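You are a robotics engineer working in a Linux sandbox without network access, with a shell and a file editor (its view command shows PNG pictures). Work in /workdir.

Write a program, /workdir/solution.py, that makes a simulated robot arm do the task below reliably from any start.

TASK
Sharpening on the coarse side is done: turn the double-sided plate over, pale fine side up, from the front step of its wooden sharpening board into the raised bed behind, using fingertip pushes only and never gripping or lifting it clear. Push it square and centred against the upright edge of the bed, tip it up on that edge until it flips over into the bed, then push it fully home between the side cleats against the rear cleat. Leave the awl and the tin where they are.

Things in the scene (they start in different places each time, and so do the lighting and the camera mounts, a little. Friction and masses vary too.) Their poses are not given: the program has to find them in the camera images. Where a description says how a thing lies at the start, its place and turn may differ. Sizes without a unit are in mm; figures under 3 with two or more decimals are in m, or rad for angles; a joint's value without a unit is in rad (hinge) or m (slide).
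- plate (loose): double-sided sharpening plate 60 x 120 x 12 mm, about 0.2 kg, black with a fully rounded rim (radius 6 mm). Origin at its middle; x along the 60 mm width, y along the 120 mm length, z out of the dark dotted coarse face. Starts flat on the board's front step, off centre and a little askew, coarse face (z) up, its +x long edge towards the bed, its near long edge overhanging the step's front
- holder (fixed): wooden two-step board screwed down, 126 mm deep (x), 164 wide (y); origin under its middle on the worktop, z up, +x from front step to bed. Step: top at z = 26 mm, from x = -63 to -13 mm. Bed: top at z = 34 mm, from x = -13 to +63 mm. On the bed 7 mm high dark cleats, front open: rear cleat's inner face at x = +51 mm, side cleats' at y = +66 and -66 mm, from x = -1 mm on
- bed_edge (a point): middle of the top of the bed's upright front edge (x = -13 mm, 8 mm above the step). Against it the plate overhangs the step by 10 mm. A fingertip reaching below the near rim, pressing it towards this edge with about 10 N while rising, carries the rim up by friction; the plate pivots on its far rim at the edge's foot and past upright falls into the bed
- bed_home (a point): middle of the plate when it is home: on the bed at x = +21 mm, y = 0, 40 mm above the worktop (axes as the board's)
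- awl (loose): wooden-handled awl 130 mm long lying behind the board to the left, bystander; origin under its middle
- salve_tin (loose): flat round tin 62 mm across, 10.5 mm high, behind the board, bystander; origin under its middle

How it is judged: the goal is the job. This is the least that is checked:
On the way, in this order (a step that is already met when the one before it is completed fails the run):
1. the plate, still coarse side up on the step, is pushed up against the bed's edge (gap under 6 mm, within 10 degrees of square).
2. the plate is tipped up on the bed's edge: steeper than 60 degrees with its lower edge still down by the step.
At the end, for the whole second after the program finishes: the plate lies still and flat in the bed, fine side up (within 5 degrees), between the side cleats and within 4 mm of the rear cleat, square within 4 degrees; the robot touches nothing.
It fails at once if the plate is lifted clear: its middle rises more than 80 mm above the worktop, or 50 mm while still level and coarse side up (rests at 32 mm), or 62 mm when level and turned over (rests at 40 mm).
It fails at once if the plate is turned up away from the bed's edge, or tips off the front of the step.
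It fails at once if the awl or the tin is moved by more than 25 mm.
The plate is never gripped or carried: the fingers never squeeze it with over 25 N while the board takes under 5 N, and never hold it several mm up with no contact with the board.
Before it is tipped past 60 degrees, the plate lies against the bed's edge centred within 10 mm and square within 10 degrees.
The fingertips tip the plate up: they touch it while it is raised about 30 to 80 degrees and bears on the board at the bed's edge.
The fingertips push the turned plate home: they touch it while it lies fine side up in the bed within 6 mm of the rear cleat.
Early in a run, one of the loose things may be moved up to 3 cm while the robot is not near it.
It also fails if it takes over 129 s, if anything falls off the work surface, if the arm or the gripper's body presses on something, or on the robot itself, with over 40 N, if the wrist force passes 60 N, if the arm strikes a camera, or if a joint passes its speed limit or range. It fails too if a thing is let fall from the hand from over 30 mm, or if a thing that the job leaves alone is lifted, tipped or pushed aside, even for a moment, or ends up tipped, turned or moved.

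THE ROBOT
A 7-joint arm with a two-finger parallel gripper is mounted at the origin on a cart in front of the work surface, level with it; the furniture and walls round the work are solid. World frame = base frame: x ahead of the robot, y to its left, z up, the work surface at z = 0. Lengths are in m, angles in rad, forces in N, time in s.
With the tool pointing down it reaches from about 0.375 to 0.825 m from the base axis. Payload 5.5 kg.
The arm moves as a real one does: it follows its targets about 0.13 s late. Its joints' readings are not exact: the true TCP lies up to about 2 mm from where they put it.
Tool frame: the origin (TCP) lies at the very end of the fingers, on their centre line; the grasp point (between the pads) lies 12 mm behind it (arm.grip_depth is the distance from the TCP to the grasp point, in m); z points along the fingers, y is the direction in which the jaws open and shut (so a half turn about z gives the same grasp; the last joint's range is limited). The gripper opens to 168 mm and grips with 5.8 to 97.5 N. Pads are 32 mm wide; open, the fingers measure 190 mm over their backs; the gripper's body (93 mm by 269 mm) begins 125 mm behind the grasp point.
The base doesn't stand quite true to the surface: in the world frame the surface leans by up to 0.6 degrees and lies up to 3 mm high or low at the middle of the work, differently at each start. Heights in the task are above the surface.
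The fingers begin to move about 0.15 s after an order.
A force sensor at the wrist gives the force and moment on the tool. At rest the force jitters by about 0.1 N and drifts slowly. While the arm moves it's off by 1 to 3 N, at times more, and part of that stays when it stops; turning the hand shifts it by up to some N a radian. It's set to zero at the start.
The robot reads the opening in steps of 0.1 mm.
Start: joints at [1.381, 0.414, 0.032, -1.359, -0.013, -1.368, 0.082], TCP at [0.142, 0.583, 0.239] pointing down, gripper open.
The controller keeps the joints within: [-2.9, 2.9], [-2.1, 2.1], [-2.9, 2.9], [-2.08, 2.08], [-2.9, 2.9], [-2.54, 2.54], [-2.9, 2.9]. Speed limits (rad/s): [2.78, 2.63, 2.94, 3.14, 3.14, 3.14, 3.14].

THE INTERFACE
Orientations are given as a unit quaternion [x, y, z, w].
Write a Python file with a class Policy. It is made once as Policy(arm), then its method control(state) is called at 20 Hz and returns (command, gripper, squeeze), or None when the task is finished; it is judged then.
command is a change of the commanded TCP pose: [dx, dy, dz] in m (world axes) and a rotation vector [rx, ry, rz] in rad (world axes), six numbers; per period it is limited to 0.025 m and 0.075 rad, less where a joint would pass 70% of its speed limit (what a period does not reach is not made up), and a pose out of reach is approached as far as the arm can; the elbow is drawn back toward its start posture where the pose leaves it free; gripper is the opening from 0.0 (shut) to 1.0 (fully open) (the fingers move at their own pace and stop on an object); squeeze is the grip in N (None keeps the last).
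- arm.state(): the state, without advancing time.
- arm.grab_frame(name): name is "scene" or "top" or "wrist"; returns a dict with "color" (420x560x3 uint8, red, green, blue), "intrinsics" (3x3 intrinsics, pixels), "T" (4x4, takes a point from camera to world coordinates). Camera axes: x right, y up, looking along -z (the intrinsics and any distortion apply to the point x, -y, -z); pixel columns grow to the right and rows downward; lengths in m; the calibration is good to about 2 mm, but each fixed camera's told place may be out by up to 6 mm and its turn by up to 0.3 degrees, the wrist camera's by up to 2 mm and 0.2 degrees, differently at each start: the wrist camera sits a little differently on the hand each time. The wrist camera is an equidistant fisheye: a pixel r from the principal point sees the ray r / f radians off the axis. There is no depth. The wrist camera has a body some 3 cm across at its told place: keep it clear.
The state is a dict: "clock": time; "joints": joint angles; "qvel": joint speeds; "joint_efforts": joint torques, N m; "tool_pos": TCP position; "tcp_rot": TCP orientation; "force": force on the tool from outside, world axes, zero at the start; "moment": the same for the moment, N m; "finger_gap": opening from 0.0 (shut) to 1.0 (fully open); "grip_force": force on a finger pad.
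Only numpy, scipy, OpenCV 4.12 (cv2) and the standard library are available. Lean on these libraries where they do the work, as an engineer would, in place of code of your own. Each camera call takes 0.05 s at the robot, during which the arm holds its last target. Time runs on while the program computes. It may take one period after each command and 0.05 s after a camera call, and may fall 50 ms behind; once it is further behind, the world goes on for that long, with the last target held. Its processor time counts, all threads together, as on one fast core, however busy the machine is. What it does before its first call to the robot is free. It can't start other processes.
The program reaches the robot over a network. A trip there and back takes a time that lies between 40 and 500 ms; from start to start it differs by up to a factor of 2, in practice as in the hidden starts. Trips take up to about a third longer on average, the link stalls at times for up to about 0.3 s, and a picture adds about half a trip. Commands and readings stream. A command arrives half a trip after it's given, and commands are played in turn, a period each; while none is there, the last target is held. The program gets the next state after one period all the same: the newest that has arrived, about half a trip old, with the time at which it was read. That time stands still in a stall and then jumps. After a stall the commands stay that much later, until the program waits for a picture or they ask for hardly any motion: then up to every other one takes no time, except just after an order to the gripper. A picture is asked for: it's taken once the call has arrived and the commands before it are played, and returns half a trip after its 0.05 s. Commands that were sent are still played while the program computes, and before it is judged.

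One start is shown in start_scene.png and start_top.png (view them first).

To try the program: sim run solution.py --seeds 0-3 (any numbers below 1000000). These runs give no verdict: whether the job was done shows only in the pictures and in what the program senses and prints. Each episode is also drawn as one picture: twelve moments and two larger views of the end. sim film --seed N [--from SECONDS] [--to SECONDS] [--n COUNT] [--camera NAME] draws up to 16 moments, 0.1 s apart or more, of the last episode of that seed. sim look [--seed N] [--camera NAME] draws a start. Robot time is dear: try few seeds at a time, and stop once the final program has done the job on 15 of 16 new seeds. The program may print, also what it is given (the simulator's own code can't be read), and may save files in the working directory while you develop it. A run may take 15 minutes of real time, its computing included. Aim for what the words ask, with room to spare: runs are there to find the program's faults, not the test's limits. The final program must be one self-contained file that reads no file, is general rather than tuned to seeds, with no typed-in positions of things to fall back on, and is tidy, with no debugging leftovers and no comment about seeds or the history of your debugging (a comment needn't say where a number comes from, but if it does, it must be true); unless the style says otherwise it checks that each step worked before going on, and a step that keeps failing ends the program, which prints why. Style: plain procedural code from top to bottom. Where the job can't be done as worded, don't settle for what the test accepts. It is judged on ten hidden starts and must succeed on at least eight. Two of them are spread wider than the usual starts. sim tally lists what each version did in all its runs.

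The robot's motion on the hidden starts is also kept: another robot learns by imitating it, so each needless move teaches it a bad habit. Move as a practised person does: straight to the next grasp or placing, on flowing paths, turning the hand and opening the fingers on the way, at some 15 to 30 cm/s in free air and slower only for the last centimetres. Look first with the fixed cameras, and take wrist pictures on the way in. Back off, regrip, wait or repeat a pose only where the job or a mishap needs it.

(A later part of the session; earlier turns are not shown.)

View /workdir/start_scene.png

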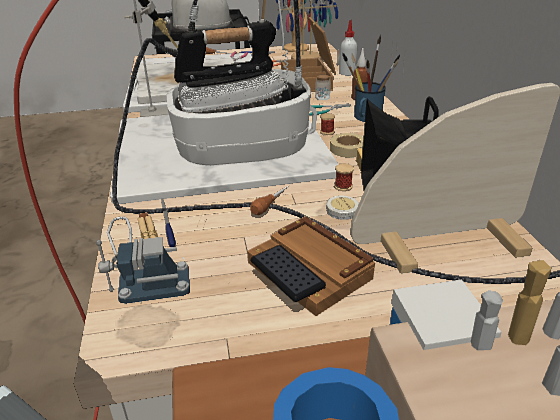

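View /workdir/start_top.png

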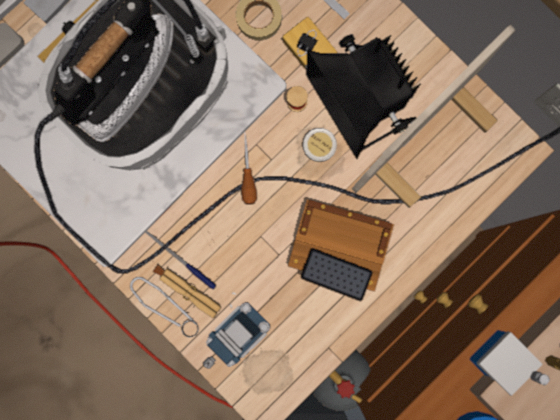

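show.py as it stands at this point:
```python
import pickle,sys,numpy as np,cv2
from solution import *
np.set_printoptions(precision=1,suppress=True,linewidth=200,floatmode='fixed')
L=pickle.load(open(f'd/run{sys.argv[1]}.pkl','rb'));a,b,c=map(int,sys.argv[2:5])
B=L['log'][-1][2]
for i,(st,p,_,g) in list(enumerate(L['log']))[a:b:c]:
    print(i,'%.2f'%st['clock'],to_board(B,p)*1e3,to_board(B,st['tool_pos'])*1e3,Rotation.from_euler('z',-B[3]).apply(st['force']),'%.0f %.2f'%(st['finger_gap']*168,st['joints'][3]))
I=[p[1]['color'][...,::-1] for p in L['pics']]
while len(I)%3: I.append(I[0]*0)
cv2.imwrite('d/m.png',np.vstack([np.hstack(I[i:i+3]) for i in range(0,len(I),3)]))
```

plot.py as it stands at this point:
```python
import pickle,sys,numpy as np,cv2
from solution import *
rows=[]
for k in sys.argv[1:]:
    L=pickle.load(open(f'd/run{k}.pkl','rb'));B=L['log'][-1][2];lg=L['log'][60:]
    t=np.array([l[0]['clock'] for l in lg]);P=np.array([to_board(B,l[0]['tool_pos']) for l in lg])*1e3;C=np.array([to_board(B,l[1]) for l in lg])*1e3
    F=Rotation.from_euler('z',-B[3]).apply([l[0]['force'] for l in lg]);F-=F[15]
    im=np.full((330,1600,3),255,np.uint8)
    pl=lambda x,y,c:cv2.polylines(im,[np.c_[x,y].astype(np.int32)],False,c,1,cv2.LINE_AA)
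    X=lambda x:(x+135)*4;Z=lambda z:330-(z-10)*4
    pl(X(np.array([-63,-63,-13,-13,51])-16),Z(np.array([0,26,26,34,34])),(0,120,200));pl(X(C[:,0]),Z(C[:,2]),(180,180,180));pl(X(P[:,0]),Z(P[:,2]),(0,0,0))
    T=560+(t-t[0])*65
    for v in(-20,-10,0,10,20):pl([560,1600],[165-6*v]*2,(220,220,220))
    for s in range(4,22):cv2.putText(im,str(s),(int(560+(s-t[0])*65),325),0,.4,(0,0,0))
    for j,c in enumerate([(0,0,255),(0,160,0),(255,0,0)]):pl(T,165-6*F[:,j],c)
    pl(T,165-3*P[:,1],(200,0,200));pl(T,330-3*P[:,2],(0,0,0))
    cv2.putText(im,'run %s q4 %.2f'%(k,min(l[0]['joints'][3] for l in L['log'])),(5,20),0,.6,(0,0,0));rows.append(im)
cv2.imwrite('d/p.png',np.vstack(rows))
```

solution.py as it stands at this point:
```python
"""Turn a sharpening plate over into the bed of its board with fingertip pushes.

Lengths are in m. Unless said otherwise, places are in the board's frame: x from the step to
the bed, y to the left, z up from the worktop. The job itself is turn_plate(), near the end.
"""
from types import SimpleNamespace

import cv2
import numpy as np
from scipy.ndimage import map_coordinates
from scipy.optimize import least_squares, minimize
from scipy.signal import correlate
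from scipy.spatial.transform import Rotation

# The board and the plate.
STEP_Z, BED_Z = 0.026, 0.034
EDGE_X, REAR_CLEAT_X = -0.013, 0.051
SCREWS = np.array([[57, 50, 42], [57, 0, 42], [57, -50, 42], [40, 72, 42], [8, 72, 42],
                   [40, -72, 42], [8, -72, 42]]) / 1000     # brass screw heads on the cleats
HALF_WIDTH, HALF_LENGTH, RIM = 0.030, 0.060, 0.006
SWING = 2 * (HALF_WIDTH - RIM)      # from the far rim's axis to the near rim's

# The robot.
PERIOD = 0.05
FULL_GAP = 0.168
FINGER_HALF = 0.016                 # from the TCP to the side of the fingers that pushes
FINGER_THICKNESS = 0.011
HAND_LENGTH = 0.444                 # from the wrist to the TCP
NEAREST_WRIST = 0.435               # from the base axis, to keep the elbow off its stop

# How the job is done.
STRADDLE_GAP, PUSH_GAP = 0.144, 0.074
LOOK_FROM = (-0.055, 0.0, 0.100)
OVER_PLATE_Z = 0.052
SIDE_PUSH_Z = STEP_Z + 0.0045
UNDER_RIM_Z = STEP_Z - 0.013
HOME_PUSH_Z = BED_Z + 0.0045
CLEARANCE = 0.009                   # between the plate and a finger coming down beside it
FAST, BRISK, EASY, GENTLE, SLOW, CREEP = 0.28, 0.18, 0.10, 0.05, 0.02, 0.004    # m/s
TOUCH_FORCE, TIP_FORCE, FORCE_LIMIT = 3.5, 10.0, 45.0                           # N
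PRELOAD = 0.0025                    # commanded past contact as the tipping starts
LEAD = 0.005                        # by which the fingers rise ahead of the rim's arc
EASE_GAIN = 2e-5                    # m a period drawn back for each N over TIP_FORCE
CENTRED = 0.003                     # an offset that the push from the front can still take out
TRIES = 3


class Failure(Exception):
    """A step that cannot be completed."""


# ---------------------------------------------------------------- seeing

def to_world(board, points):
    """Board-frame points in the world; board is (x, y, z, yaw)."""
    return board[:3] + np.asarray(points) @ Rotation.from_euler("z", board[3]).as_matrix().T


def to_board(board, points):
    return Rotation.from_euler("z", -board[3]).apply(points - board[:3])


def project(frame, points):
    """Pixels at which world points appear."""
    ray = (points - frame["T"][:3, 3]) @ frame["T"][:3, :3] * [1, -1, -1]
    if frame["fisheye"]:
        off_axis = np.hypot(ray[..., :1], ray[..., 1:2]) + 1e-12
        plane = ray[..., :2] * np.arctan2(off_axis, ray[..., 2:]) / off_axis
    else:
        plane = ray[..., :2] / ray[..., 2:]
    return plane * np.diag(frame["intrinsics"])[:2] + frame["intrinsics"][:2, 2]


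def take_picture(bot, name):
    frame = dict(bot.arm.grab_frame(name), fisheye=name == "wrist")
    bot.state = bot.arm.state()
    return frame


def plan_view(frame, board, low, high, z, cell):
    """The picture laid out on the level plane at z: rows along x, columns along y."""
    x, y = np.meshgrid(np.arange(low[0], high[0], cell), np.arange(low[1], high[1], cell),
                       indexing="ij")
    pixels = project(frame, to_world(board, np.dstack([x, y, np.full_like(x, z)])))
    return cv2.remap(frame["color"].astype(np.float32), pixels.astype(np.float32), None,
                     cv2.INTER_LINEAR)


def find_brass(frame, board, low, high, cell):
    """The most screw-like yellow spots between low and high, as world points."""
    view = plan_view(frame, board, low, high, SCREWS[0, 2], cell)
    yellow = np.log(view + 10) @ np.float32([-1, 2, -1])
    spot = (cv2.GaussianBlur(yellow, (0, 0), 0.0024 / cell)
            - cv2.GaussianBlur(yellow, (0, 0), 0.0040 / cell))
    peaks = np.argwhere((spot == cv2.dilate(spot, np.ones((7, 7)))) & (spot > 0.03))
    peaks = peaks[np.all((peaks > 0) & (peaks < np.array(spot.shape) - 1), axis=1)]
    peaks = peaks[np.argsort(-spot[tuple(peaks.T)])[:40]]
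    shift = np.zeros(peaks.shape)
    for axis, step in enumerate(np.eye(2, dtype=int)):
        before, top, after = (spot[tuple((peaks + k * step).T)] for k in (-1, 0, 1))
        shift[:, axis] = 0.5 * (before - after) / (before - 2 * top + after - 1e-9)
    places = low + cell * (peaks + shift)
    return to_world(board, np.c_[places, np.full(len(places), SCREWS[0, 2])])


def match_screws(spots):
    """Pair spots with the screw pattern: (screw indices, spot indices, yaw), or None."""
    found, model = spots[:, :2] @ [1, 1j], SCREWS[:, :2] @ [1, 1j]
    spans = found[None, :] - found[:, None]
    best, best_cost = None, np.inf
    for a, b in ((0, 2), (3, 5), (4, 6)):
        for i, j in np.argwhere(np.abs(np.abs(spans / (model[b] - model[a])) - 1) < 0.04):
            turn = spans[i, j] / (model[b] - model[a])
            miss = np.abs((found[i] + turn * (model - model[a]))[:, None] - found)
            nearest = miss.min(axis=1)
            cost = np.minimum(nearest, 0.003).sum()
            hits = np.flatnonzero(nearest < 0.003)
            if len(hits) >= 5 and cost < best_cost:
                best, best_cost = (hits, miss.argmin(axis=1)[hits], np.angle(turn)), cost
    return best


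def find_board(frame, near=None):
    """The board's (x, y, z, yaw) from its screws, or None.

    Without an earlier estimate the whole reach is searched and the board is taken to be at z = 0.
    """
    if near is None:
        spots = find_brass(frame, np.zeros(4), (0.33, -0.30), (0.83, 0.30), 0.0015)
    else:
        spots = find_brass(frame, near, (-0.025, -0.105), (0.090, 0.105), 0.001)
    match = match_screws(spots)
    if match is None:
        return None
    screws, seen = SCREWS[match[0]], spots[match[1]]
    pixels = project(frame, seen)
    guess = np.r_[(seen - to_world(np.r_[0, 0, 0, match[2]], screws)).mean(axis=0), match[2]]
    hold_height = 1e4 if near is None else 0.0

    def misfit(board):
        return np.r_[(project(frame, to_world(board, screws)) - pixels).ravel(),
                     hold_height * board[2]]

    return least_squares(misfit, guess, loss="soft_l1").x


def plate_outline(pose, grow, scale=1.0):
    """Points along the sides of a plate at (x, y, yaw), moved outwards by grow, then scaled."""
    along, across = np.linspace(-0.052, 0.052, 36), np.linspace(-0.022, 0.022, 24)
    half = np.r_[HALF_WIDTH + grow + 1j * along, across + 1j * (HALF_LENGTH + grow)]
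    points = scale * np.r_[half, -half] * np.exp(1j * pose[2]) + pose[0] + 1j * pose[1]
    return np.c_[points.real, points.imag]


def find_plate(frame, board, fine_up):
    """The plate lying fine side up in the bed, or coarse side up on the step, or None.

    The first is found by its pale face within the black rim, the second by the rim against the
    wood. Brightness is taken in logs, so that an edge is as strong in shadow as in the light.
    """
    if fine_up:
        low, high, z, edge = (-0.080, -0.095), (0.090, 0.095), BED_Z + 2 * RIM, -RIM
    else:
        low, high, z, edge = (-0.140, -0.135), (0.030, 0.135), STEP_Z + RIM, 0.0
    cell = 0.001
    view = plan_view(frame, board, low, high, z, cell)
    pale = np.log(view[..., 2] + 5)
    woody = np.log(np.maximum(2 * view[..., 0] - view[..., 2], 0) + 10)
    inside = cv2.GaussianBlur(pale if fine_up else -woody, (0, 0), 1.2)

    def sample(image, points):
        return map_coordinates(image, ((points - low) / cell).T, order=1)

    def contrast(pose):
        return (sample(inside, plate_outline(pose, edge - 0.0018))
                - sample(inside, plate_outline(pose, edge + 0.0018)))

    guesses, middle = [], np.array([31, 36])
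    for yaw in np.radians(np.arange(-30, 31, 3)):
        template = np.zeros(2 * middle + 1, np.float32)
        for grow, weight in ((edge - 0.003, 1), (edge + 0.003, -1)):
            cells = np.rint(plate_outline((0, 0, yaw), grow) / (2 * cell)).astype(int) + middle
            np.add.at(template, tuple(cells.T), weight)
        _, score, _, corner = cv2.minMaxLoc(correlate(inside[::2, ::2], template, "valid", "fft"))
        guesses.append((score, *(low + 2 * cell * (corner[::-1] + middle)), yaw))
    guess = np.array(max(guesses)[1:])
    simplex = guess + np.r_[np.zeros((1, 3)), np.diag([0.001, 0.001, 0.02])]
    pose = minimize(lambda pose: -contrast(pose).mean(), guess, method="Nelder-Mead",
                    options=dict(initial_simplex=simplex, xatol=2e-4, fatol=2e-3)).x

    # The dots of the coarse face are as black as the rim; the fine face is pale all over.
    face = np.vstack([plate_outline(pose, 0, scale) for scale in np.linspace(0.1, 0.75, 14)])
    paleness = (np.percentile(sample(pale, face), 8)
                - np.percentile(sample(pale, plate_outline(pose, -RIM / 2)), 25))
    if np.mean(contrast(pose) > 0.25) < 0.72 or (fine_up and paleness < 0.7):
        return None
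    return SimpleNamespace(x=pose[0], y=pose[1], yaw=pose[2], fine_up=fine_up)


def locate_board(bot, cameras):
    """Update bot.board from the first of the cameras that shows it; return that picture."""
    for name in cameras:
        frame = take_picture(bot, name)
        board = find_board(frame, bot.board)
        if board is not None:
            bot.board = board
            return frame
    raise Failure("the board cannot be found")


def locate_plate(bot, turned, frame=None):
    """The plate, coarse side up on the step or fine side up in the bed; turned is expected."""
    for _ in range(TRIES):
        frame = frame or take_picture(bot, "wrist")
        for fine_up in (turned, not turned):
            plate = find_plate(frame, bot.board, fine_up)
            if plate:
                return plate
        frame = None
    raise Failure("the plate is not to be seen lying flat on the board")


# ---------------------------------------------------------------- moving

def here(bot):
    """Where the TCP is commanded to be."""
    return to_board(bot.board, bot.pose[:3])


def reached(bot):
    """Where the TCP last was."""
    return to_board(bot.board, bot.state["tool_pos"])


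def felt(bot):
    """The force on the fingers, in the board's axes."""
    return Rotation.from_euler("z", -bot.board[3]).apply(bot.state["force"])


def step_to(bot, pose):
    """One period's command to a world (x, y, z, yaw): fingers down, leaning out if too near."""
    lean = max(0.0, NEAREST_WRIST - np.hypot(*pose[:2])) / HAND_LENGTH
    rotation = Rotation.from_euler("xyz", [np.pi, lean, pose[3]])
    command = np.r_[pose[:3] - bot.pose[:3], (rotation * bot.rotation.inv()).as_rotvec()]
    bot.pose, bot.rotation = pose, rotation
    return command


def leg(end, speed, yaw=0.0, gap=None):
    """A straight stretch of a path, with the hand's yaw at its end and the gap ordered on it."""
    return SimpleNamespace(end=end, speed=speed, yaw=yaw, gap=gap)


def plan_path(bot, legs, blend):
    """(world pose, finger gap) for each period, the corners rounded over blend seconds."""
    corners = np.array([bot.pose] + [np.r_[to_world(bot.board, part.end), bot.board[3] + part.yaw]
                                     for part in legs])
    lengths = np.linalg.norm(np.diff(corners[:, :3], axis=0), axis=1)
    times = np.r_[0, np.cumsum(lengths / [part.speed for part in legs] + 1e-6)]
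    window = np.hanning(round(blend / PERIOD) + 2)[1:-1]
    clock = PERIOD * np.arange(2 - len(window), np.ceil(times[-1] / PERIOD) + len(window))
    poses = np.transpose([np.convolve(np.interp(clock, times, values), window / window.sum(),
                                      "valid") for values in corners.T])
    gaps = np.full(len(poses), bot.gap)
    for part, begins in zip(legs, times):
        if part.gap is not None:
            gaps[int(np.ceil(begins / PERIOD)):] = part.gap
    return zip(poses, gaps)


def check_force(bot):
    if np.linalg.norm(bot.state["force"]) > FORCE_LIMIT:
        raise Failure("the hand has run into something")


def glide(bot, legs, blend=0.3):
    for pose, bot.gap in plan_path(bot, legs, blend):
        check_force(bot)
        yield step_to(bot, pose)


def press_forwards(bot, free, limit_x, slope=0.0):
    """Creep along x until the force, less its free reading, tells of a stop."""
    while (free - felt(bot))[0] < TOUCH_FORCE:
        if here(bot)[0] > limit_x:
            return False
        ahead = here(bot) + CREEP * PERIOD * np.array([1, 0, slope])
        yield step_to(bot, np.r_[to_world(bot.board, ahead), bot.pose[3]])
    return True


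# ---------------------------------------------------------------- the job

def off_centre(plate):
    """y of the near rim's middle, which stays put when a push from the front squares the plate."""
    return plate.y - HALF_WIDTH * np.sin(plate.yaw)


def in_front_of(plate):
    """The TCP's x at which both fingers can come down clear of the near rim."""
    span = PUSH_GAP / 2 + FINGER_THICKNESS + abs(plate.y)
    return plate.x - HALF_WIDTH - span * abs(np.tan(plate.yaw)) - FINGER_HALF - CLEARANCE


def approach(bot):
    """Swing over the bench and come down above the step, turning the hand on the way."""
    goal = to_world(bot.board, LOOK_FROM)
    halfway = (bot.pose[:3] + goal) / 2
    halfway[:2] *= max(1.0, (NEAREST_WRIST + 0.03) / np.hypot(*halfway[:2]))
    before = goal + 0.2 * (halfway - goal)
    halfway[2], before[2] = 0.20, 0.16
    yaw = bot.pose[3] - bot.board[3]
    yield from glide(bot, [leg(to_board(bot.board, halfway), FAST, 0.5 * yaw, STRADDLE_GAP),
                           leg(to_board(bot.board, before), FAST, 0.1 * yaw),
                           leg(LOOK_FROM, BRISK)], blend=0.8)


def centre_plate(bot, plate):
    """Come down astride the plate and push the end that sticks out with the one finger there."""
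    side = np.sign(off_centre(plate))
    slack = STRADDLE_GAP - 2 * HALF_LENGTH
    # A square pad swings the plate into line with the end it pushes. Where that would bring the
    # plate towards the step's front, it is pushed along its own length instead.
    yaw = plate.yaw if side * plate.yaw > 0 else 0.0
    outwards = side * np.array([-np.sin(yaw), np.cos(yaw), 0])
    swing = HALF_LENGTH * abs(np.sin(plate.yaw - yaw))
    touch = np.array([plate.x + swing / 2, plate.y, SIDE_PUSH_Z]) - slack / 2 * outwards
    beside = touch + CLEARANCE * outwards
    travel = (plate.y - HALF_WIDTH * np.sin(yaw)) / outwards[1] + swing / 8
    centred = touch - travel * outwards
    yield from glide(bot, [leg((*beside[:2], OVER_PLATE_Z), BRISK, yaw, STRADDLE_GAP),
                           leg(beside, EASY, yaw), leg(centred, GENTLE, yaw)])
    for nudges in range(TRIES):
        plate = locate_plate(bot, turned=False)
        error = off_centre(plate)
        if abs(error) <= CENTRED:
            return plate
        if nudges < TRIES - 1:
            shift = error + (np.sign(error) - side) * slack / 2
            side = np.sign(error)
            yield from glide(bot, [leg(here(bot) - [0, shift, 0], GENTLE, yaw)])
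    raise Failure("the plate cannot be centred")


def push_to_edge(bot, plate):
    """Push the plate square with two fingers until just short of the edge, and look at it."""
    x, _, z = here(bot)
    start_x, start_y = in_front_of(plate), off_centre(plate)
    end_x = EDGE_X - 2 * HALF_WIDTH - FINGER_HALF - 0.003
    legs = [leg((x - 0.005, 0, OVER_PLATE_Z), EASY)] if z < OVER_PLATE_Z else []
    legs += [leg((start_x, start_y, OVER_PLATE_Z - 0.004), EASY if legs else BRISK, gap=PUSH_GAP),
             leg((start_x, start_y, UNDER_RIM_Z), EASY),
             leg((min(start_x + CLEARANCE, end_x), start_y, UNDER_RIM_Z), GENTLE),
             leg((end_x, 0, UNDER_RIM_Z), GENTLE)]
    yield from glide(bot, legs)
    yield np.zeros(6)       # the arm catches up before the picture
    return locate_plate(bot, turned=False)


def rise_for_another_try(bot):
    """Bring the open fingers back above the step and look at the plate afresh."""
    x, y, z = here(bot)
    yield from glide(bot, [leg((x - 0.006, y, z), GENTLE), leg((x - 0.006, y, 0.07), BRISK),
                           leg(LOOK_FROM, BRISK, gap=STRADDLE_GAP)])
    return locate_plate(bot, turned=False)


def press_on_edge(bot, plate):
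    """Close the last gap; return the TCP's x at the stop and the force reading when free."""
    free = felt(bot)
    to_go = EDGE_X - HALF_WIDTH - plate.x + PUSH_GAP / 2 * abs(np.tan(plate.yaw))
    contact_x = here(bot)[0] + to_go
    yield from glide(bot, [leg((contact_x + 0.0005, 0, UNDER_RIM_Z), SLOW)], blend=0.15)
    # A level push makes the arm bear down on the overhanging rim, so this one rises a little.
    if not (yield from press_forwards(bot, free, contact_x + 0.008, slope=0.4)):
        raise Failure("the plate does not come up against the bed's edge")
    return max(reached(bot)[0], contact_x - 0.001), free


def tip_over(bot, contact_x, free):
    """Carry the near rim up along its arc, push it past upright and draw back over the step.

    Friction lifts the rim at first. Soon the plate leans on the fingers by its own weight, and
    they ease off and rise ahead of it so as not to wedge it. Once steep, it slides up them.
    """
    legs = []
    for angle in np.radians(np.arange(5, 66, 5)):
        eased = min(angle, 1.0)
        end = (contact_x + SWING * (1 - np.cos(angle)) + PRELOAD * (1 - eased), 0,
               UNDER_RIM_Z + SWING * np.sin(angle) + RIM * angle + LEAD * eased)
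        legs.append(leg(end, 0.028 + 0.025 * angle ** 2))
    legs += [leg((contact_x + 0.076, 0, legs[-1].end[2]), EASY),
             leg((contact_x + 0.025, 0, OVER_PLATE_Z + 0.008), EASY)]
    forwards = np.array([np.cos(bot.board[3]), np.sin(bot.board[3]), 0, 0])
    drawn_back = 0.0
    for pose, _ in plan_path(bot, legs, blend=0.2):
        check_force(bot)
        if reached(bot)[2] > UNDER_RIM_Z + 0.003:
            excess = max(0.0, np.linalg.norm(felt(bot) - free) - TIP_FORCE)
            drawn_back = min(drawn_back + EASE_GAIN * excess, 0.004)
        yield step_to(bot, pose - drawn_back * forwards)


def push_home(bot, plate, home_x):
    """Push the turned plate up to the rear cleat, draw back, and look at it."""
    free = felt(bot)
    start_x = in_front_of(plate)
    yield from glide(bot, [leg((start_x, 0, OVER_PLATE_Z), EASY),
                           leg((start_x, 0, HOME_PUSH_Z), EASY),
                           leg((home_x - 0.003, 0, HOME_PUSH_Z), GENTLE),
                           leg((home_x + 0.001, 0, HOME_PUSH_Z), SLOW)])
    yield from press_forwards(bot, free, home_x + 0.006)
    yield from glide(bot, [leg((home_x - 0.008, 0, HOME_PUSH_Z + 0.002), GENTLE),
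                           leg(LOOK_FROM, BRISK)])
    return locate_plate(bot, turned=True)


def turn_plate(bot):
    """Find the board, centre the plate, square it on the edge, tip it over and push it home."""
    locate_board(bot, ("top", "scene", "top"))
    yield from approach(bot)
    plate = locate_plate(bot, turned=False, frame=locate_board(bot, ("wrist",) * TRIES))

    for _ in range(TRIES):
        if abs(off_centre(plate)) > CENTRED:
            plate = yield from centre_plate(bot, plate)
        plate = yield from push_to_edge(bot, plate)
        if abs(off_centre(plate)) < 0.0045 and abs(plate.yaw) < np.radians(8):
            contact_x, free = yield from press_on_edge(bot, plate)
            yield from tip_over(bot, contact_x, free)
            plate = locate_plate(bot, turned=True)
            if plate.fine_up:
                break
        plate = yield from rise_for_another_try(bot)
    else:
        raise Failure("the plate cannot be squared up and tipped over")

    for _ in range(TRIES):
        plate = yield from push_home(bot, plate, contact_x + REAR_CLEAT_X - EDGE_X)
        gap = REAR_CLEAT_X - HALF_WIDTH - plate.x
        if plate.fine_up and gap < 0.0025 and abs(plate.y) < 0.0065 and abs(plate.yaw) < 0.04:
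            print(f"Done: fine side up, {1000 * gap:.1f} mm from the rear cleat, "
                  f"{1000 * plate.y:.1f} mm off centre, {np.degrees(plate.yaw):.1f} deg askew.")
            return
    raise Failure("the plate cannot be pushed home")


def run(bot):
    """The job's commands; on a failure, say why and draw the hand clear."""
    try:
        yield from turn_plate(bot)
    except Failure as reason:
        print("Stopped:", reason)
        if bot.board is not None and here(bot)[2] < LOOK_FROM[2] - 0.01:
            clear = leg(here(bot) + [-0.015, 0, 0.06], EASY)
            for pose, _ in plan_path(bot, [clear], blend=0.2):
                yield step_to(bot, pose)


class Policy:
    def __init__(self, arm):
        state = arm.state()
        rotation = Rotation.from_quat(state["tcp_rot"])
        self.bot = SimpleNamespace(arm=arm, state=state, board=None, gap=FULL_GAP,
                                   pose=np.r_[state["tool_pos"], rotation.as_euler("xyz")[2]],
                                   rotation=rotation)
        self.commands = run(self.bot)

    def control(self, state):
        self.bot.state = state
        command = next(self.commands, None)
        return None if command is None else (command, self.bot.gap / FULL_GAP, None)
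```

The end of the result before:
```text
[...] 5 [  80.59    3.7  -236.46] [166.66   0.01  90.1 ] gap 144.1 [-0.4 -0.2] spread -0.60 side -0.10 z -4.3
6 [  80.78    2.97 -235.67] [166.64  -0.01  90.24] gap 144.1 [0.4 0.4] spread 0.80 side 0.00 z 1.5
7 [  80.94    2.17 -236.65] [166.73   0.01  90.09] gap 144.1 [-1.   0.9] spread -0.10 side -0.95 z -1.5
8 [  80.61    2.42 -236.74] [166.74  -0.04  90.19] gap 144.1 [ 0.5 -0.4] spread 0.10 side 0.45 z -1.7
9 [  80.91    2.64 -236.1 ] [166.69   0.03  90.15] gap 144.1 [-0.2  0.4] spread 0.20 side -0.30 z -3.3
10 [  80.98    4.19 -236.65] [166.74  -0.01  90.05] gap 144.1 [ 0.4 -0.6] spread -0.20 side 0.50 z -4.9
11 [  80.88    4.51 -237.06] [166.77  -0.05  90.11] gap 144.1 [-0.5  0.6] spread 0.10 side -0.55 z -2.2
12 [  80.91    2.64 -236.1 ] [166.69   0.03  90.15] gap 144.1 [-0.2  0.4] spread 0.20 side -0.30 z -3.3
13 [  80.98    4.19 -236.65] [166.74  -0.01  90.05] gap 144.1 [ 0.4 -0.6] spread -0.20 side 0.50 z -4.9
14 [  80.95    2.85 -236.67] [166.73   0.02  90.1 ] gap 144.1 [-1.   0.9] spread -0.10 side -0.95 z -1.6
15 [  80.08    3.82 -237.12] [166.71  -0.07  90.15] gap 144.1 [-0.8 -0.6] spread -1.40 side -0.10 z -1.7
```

```bash
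cd /workdir; python3 - <<'E'
s=open('solution.py').read()
def rep(a,b):
    global s
    assert s.count(a)==1,a
    s=s.replace(a,b)
rep("import map_coordinates","import gaussian_filter1d, map_coordinates")
rep("\n\n# How the job is done.",'''
CAMERA_PLACE = np.array([0.0810, 0.0034, -0.2368])      # the wrist camera's told pose on the tool
CAMERA_TURN = Rotation.from_euler("xyz", [166.75, 0.02, 90.07], degrees=True).as_matrix()

# How the job is done.''')
rep("STEP_Z + 0.0045","STEP_Z + RIM")
rep("BED_Z + 0.0045","BED_Z + RIM")
rep('''def take_picture(bot, name):
    frame = dict(bot.arm.grab_frame(name), fisheye=name == "wrist")
    bot.state = bot.arm.state()
''','''def find_mount_error(frame, gap):
    """The wrist camera's true pose in its told frame, from where it sees the tips of the pads."""
    told = np.eye(4)
    told[:3, :3], told[:3, 3] = CAMERA_TURN, CAMERA_PLACE
    colour = np.log(frame["color"].astype(np.float32) + 10)
    offsets = np.linspace(-0.004, 0.004, 81)
    tips = []
    for tip in (gap / 2, -gap / 2):
        x, y = np.meshgrid(np.linspace(-0.011, 0.011, 23), tip + offsets, indexing="ij")
        pixels = project(dict(frame, T=told), np.dstack([x, y, np.zeros_like(x)]))
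        strip = cv2.remap(colour, pixels.astype(np.float32), None, cv2.INTER_LINEAR)
        edge = np.linalg.norm(gaussian_filter1d(strip, 4, axis=1, order=1), axis=2).mean(axis=0)
        tips.append(tip + offsets[edge.argmax()])
    shift = [0, -np.mean(tips), CAMERA_PLACE[2] * (gap / (tips[0] - tips[1]) - 1)]
    error = np.eye(4)
    error[:3, 3] = np.clip(shift, -0.0025, 0.0025) @ CAMERA_TURN
    return error


def take_picture(bot, name):
    frame = dict(bot.arm.grab_frame(name), fisheye=name == "wrist")
    bot.state = bot.arm.state()
    if name == "wrist":
        if bot.mount_error is None:
            bot.mount_error = find_mount_error(frame, bot.state["finger_gap"] * FULL_GAP)
        frame["T"] = frame["T"] @ bot.mount_error
''')
rep('''SimpleNamespace(arm=arm, state=state, board=None, gap=FULL_GAP,
''','''SimpleNamespace(arm=arm, state=state, board=None, mount_error=None,
''')
rep("                                   rotation=rotation)","                                   rotation=rotation, gap=FULL_GAP)")
open('solution.py','w').write(s)
E
python3 - <<'E'
import pickle
from solution import *
for k in (1,2,4,6,7,10,11,15):
  L=pickle.load(open(f'd/run{k}.pkl','rb'));f=L['pics'][1][1];e=find_mount_error(f,.1441);b=L['log'][-1][2]
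  print(k,(CAMERA_TURN@e[:3,3]*1e3).round(1),((find_board(dict(f,T=f['T']@e),b)-b)*1e3).round(1))
E
cat solution.py tail.py > dev.py; for s in 203 6; do sim run dev.py --seeds $s; done; python3 plot.py 16 17
```

View /workdir/d/p.png

```text
1 [ 0.   1.8 -0.2] [ 0.1 -1.9  0.2 -0. ]
2 [-0.   0.5  0.3] [-0.  -0.5 -0.3 -0.3]
4 [ 0.   0.4 -1.8] [-0.2 -0.4  1.7  0.1]
6 [0.  0.1 1.1] [-0.  -0.1 -1.1  0. ]
7 [ 0.   0.9 -0.2] [-0.2 -0.9  0.1 -0.3]
10 [ 0.  -0.5 -0.3] [-0.   0.5  0.5 -0.2]
11 [0.  0.6 0.2] [-0.1 -0.5 -0.2 -0.2]
15 [-0.   0.1 -2.5] [-0.1 -0.2  2.5  0.1]
seed 203: ran (18.12 s)
  peaks (forces smoothed over 0.04 s; joint_speed as a share of its limit): {'wrist_N': 16.7, 'joint_speed': 0.2}
  printed:
    0 board [554.5 -12.2   0.  -14. ]
    70 board [ 5.534e+02 -1.840e+01  5.000e-01 -1.430e+01]
    70 plate (array([-56.7,  21.7,  -6.6]), False, np.int64(0))
    98 plate (array([-51.8,  -0.5,  -1.8]), False, np.int64(0))
    133 plate (array([-46.2,  -0.2,  -0. ]), False, np.int64(0))
    214 plate (array([-7.1,  0.8, -0. ]), True, np.int64(0))
    267 plate (array([20.8,  1.1, -0. ]), True, np.int64(0))
    Done: fine side up, 0.2 mm from the rear cleat, 1.1 mm off centre, -0.0 deg askew.
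    log 16
seed 203 drawn, picture: /workdir/pics/film_36_203.png
1 run
seed 6: ran (16.57 s)
  peaks (forces smoothed over 0.04 s; joint_speed as a share of its limit): {'wrist_N': 18.66, 'joint_speed': 0.2}
  printed:
    0 board [527.1 -54.6   0.  -10.3]
    72 board [ 5.238e+02 -5.070e+01  5.000e-01 -1.050e+01]
    72 plate (array([-53.9,   8.1,  -8. ]), False, np.int64(0))
    94 plate (array([-51.9,  -1.6,  -5.8]), False, np.int64(0))
    132 plate (array([-47.5,  -1.1,  -1.7]), False, np.int64(0))
    202 plate (array([-6.2, -1.1,  0. ]), True, np.int64(0))
    252 plate (array([21.2, -0.8, -0. ]), True, np.int64(0))
    Done: fine side up, -0.2 mm from the rear cleat, -0.8 mm off centre, -0.0 deg askew.
    log 17
seed 6 drawn, picture: /workdir/pics/film_37_6.png
1 run
```

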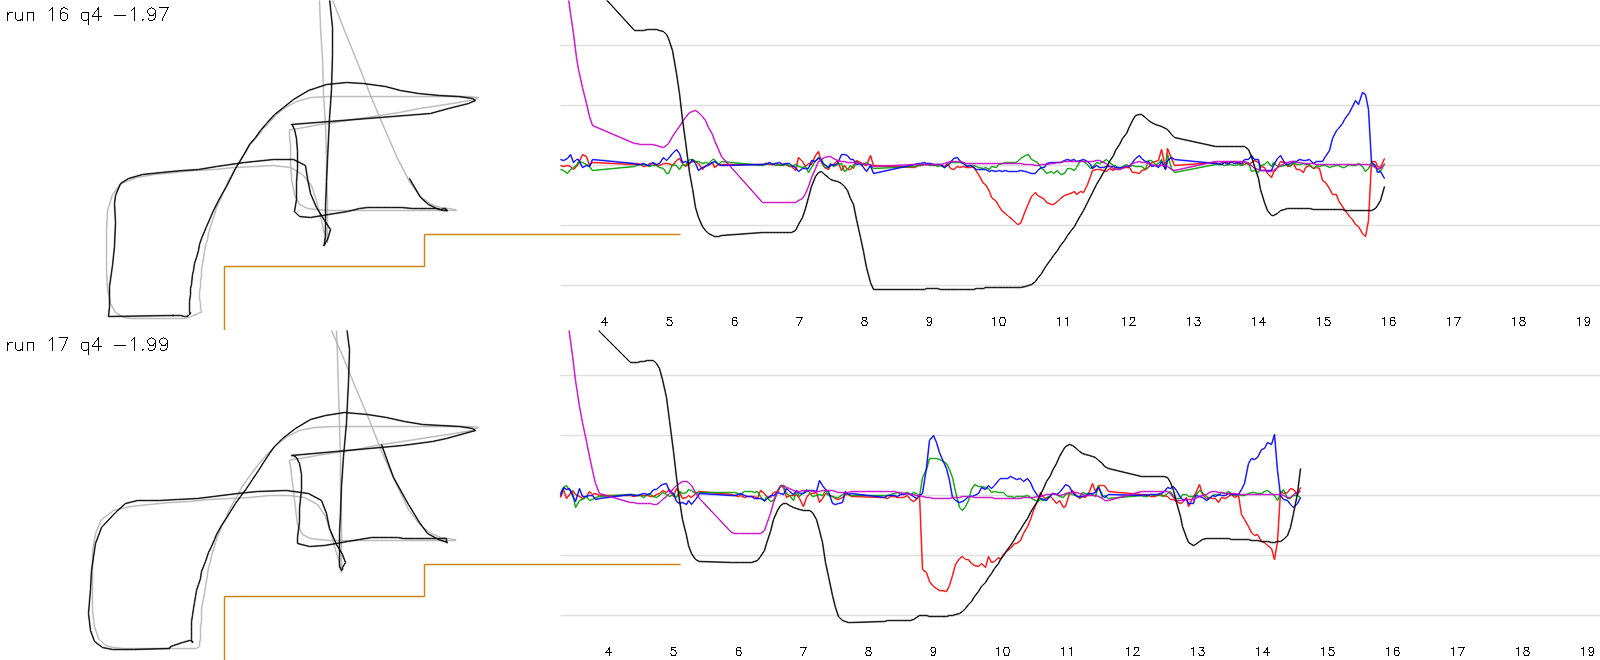

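```bash
cd /workdir; sed -i 's/^PRELOAD = 0.0025  /PRELOAD = 0.003   /' solution.py; awk 'length>100' solution.py; sim run solution.py --seeds 300-307 | grep -v -e drawn -e printed:
```

```text
seed 300: ran (16.28 s, 0.05 s of it while the program computed)
  peaks (forces smoothed over 0.04 s; joint_speed as a share of its limit): {'wrist_N': 26.33, 'joint_speed': 0.2}
    Done: fine side up, -0.1 mm from the rear cleat, -2.8 mm off centre, -0.1 deg askew.
seed 301: ran (16.87 s, 0.05 s of it while the program computed)
  peaks (forces smoothed over 0.04 s; joint_speed as a share of its limit): {'wrist_N': 11.47, 'joint_speed': 0.21}
    Done: fine side up, 0.2 mm from the rear cleat, -1.2 mm off centre, -0.0 deg askew.
seed 302: ran (16.62 s, 0.05 s of it while the program computed)
  peaks (forces smoothed over 0.04 s; joint_speed as a share of its limit): {'wrist_N': 17.98, 'joint_speed': 0.21}
    Done: fine side up, 0.0 mm from the rear cleat, 1.9 mm off centre, -0.3 deg askew.
seed 303: ran (16.64 s, 0.05 s of it while the program computed)
  peaks (forces smoothed over 0.04 s; joint_speed as a share of its limit): {'wrist_N': 12.18, 'joint_speed': 0.21}
    Done: fine side up, 0.2 mm from the rear cleat, 1.8 mm off centre, -0.0 deg askew.
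seed 304: ran (17.18 s)
  peaks (forces smoothed over 0.04 s; joint_speed as a share of its limit): {'wrist_N': 15.88, 'joint_speed': 0.21}
    Done: fine side up, -0.0 mm from the rear cleat, -0.2 mm off centre, -0.2 deg askew.
seed 305: ran (16.16 s, 0.06 s of it while the program computed)
  peaks (forces smoothed over 0.04 s; joint_speed as a share of its limit): {'wrist_N': 12.51, 'joint_speed': 0.2}
    Done: fine side up, -0.2 mm from the rear cleat, 1.2 mm off centre, 0.0 deg askew.
seed 306: ran (16.89 s, 0.07 s of it while the program computed)
  peaks (forces smoothed over 0.04 s; joint_speed as a share of its limit): {'wrist_N': 11.99, 'joint_speed': 0.21}
    Done: fine side up, 0.0 mm from the rear cleat, -1.1 mm off centre, -0.3 deg askew.
seed 307: ran (18.27 s, 0.05 s of it while the program computed)
  peaks (forces smoothed over 0.04 s; joint_speed as a share of its limit): {'wrist_N': 24.35, 'joint_speed': 0.19}
    Done: fine side up, -0.2 mm from the rear cleat, 5.2 mm off centre, 0.0 deg askew.
8 run
```

```bash
cd /workdir; cat solution.py tail.py > dev.py; sim run dev.py --seeds 307; python3 plot.py 18;  python3 show.py 18 126 270 3
```

View /workdir/d/m.png

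```text
seed 307: ran (18.32 s)
  peaks (forces smoothed over 0.04 s; joint_speed as a share of its limit): {'wrist_N': 24.34, 'joint_speed': 0.19}
  printed:
    0 board [507.5 -14.   -0.    3.1]
    70 board [ 5.04e+02 -2.17e+01 -1.00e-01  3.20e+00]
    70 plate (array([-57.4, -22.8,  -1. ]), False, np.int64(0))
    98 plate (array([-56.9,  -1.9,  -0.9]), False, np.int64(0))
    135 plate (array([-46.8,   0.8,   0. ]), False, np.int64(0))
    205 plate (array([-5.2,  4.8,  0. ]), True, np.int64(0))
    262 plate (array([21.2,  5.2, -0. ]), True, np.int64(0))
    Done: fine side up, -0.2 mm from the rear cleat, 5.2 mm off centre, -0.0 deg askew.
    log 18
seed 307 drawn, picture: /workdir/pics/film_46_307.png
1 run
126 7.96 [-101.3   -1.1   13.0] [-110.4   -1.7   44.7] [1.1 0.3 0.5] 74 -1.96
129 8.11 [-94.4  -0.3  13.0] [-114.3   -2.8   32.1] [ 1.0 -1.5 -0.2] 74 -1.97
132 8.26 [-92.0  -0.0  13.0] [-113.5   -1.6   17.8] [ 0.6  0.2 -0.7] 74 -1.98
135 8.40 [-91.8  -0.0  13.0] [-108.5   -1.8   12.9] [ 0.8 -1.4  0.1] 74 -1.98
138 9.18 [-89.0   0.0  13.0] [-92.9  -0.4  13.2] [ 0.1 -0.5 -0.5] 74 -1.98
141 9.34 [-87.7   0.0  13.0] [-92.3  -0.4  13.4] [ 0.4 -0.5 -0.6] 74 -1.98
144 9.48 [-87.1  -0.0  13.2] [-92.1  -0.1  13.5] [-0.0 -0.9 -0.4] 74 -1.98
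147 9.63 [-86.5  -0.0  13.5] [-90.7   0.2  13.5] [ 0.1 -0.6 -0.9] 74 -1.98
150 9.79 [-86.4  -0.0  15.6] [-89.7   0.5  13.5] [-9.0 -3.0 -1.1] 74 -1.98
153 9.93 [-86.2  -0.0  19.9] [-89.6   0.5  13.5] [-11.4  -3.6  -0.9] 74 -1.98
156 10.07 [-85.9  -0.0  24.2] [-89.6   0.5  13.6] [-13.3  -4.1  -1.2] 74 -1.98
159 10.23 [-85.2   0.0  28.6] [-89.4   0.6  13.9] [-18.8  -5.5  -0.8] 74 -1.98
162 10.37 [-84.3  -0.0  33.2] [-89.3   1.6  15.3] [-20.0  -7.0  -0.9] 74 -1.98
165 10.53 [-83.6  -0.0  37.9] [-89.0   3.4  19.5] [-18.8  -6.0   0.6] 74 -1.98
168 10.68 [-82.4   0.0  42.9] [-88.4   3.5  23.7] [-18.3  -4.3   1.6] 74 -1.97
171 10.82 [-80.5  -0.0  48.0] [-87.4   3.7  28.0] [-17.3  -3.2   3.0] 74 -1.97
174 10.97 [-77.9   0.0  53.4] [-85.8   3.8  33.0] [-16.1  -3.0   4.1] 74 -1.96
177 11.13 [-74.2   0.0  59.0] [-83.5   3.8  38.2] [-11.2  -1.5   4.4] 74 -1.96
180 11.28 [-68.8  -0.0  64.6] [-80.7   3.9  43.4] [-6.7 -1.3  3.3] 74 -1.95
183 11.43 [-59.4   0.0  68.2] [-77.3   4.0  48.6] [-1.8 -0.7  1.0] 74 -1.95
186 11.59 [-44.6   0.0  68.3] [-74.4   2.4  55.3] [-0.1 -0.8 -0.7] 74 -1.94
189 11.73 [-29.6  -0.0  68.3] [-71.6   1.1  60.9] [ 0.2 -1.0 -0.7] 74 -1.94
192 11.88 [-19.3  -0.0  67.9] [-66.1   1.1  66.9] [-0.6 -2.0 -1.0] 74 -1.92
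195 12.03 [-31.2  -0.0  65.8] [-54.0   0.5  71.9] [-0.8 -1.2  1.4] 74 -1.90
198 12.18 [-46.0   0.0  63.3] [-39.0   0.6  70.0] [ 0.6 -0.2 -0.3] 74 -1.86
201 12.34 [-60.5   0.0  61.0] [-24.6  -0.0  68.3] [ 1.3 -1.2  0.5] 74 -1.82
204 12.47 [-66.5   0.0  60.0] [-20.6  -0.3  67.2] [ 4.1 -0.8  0.6] 74 -1.81
207 13.28 [-64.2  -0.0  56.9] [-66.0   0.7  61.0] [ 0.7 -0.3 -0.1] 74 -1.94
210 13.43 [-59.9   0.0  45.5] [-66.0   0.7  61.0] [ 0.8 -0.3 -0.1] 74 -1.94
213 13.58 [-55.0  -0.0  40.1] [-66.0   0.7  61.0] [ 0.7 -0.3  0.1] 74 -1.94
216 13.70 [-47.5  -0.0  40.0] [-65.8   0.6  60.9] [ 0.9 -0.2  0.1] 74 -1.94
219 13.70 [-40.0   0.0  40.0] [-65.8   0.6  60.9] [ 0.9 -0.2  0.1] 74 -1.94
222 14.03 [-32.6   0.0  40.0] [-61.4  -0.7  43.0] [ 0.9 -0.4 -1.9] 74 -1.94
225 14.18 [-27.1   0.0  40.0] [-60.2  -0.6  41.4] [ 0.2 -0.6 -0.1] 74 -1.94
228 14.33 [-24.6   0.0  40.0] [-54.0  -0.0  41.8] [ 0.7 -0.3  0.0] 74 -1.93
231 14.47 [-24.2   0.0  40.0] [-44.6  -0.2  41.1] [ 0.3 -0.8  1.0] 74 -1.91
234 14.63 [-23.6   0.0  40.0] [-38.3   0.2  40.5] [-1.0 -0.5  1.1] 74 -1.89
237 14.79 [-23.0  -0.0  40.0] [-31.1   1.0  40.4] [-0.4 -0.4  1.1] 74 -1.87
240 14.92 [-22.4  -0.0  40.0] [-26.8   0.7  40.3] [ 0.2 -0.7  0.9] 74 -1.86
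243 15.07 [-21.8  -0.0  40.0] [-24.9   0.5  40.3] [-2.1 -0.7  1.8] 74 -1.86
246 15.23 [-22.3  -0.0  40.1] [-24.9   0.4  40.0] [-4.4 -0.2  6.2] 74 -1.86
249 15.38 [-27.8   0.0  41.2] [-24.8   0.3  39.6] [-4.2 -0.6  4.7] 74 -1.86
252 15.53 [-35.9  -0.0  50.4] [-24.8   0.3  39.2] [-5.9 -0.5  7.7] 74 -1.86
255 15.68 [-45.2   0.0  73.9] [-24.8   0.3  38.8] [-6.8 -0.3  8.3] 74 -1.86
258 15.84 [-53.2   0.0  95.1] [-24.7   0.2  38.4] [-7.9 -0.2  9.9] 74 -1.86
261 15.97 [-55.0   0.0 100.0] [-24.6   0.3  38.7] [-10.7  -0.7  -1.1] 74 -1.86
```

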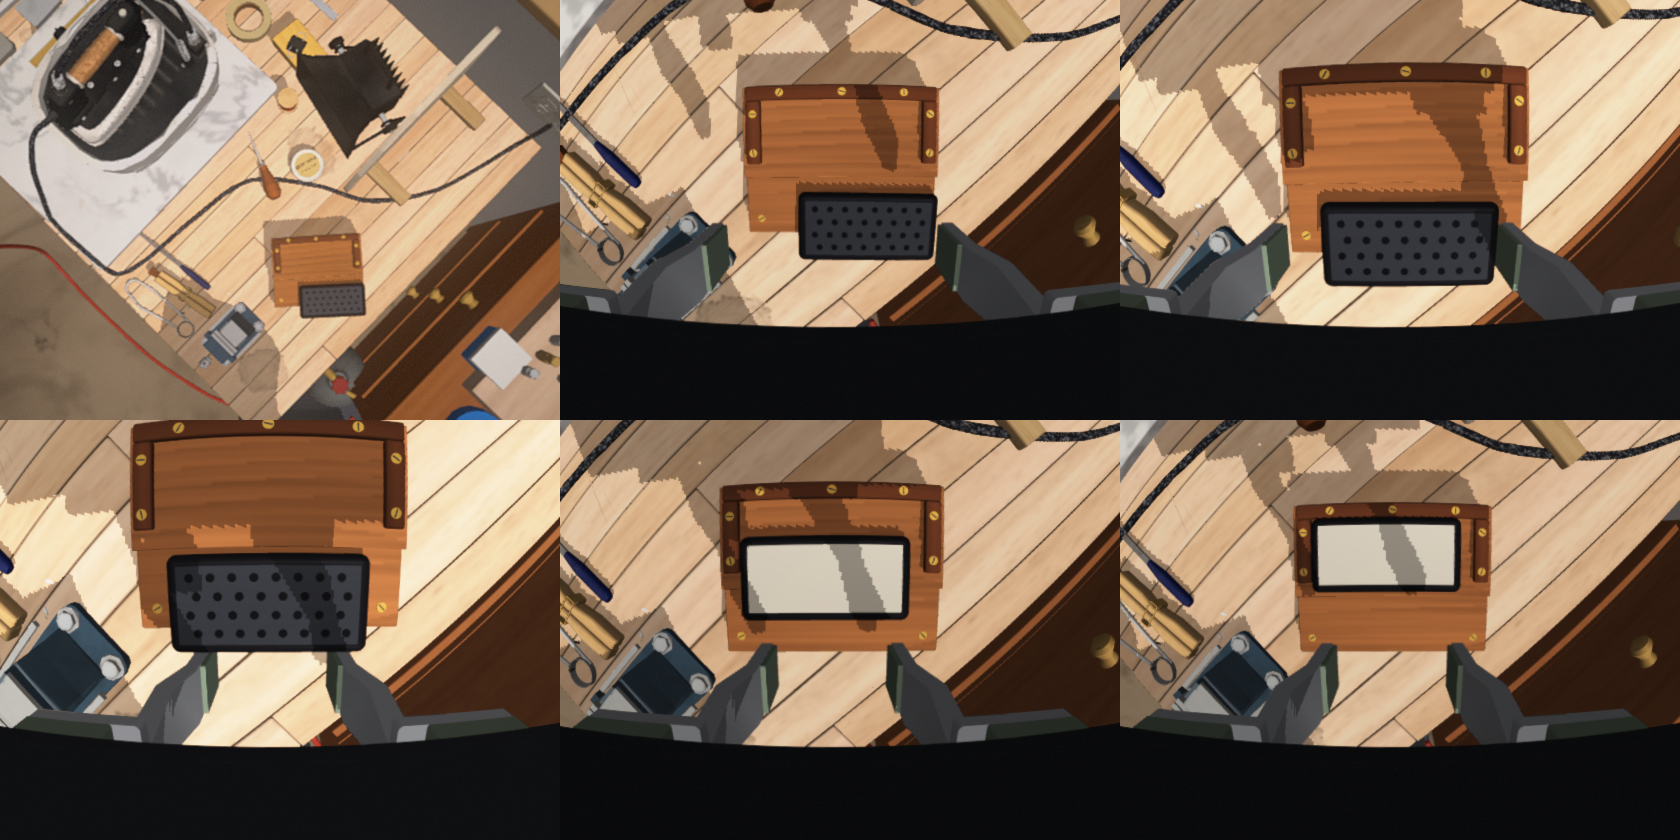

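```bash
cd /workdir; cp solution.py v4.py; python3 - <<'E'
s=open('solution.py').read()
a=s.index("    forwards = np.array([np.cos(bot.board[3])");b=s.index("def push_home")
s=s[:a]+'''    # Under load the arm gives way sideways, taking the plate along, and is steered back.
    trim = np.zeros(3)
    for pose, _ in plan_path(bot, legs, blend=0.2):
        check_force(bot)
        pressing = (free - felt(bot))[0]
        if pressing > TOUCH_FORCE:
            trim -= [EASE_GAIN * max(0.0, pressing - TIP_FORCE), STEER_GAIN * reached(bot)[1], 0]
            trim = np.clip(trim, -0.0035, 0.0035)
        yield step_to(bot, pose + np.r_[to_world(bot.board, trim) - bot.board[:3], 0])


'''+s[b:]
s=s.replace("CENTRED = 0.003 ","STEER_GAIN = 0.12                   # share of the sideways error taken out in a period\nCENTRED = 0.003 ")
open('solution.py','w').write(s)
E
awk 'length>100' solution.py; cat solution.py tail.py > dev.py; for s in 307 300; do sim run dev.py --seeds $s; done;  python3 plot.py 18 19 20
```

View /workdir/d/p.png

```text
seed 307: ran (18.37 s)
  peaks (forces smoothed over 0.04 s; joint_speed as a share of its limit): {'wrist_N': 24.28, 'joint_speed': 0.19}
  printed:
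    0 board [507.5 -14.   -0.    3.1]
    70 board [ 5.04e+02 -2.17e+01 -1.00e-01  3.20e+00]
    70 plate (array([-57.4, -22.8,  -1. ]), False, np.int64(0))
    98 plate (array([-56.9,  -1.9,  -0.9]), False, np.int64(0))
    135 plate (array([-46.8,   0.8,   0. ]), False, np.int64(0))
    205 plate (array([-6.2,  1.8,  0. ]), True, np.int64(0))
    263 plate (array([21.2,  1.8,  0. ]), True, np.int64(0))
    Done: fine side up, -0.2 mm from the rear cleat, 1.8 mm off centre, 0.0 deg askew.
    log 19
seed 307 drawn, picture: /workdir/pics/film_47_307.png
1 run
seed 300: ran (16.26 s)
  peaks (forces smoothed over 0.04 s; joint_speed as a share of its limit): {'wrist_N': 26.22, 'joint_speed': 0.2}
  printed:
    0 board [526.1 -12.4   0.  -13.5]
    69 board [525.2 -10.1  -1.8 -13.8]
    69 plate (array([-54.6,  20. ,  -3. ]), False, np.int64(0))
    96 plate (array([-51.5,   1.1,  -0.3]), False, np.int64(0))
    130 plate (array([-50.2,  -0.8,   0. ]), False, np.int64(0))
    199 plate (array([-5.8,  0.8, -0. ]), True, np.int64(0))
    246 plate (array([21. ,  1.1, -0.2]), True, np.int64(0))
    Done: fine side up, -0.0 mm from the rear cleat, 1.1 mm off centre, -0.2 deg askew.
    log 20
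seed 300 drawn, picture: /workdir/pics/film_48_300.png
1 run
```

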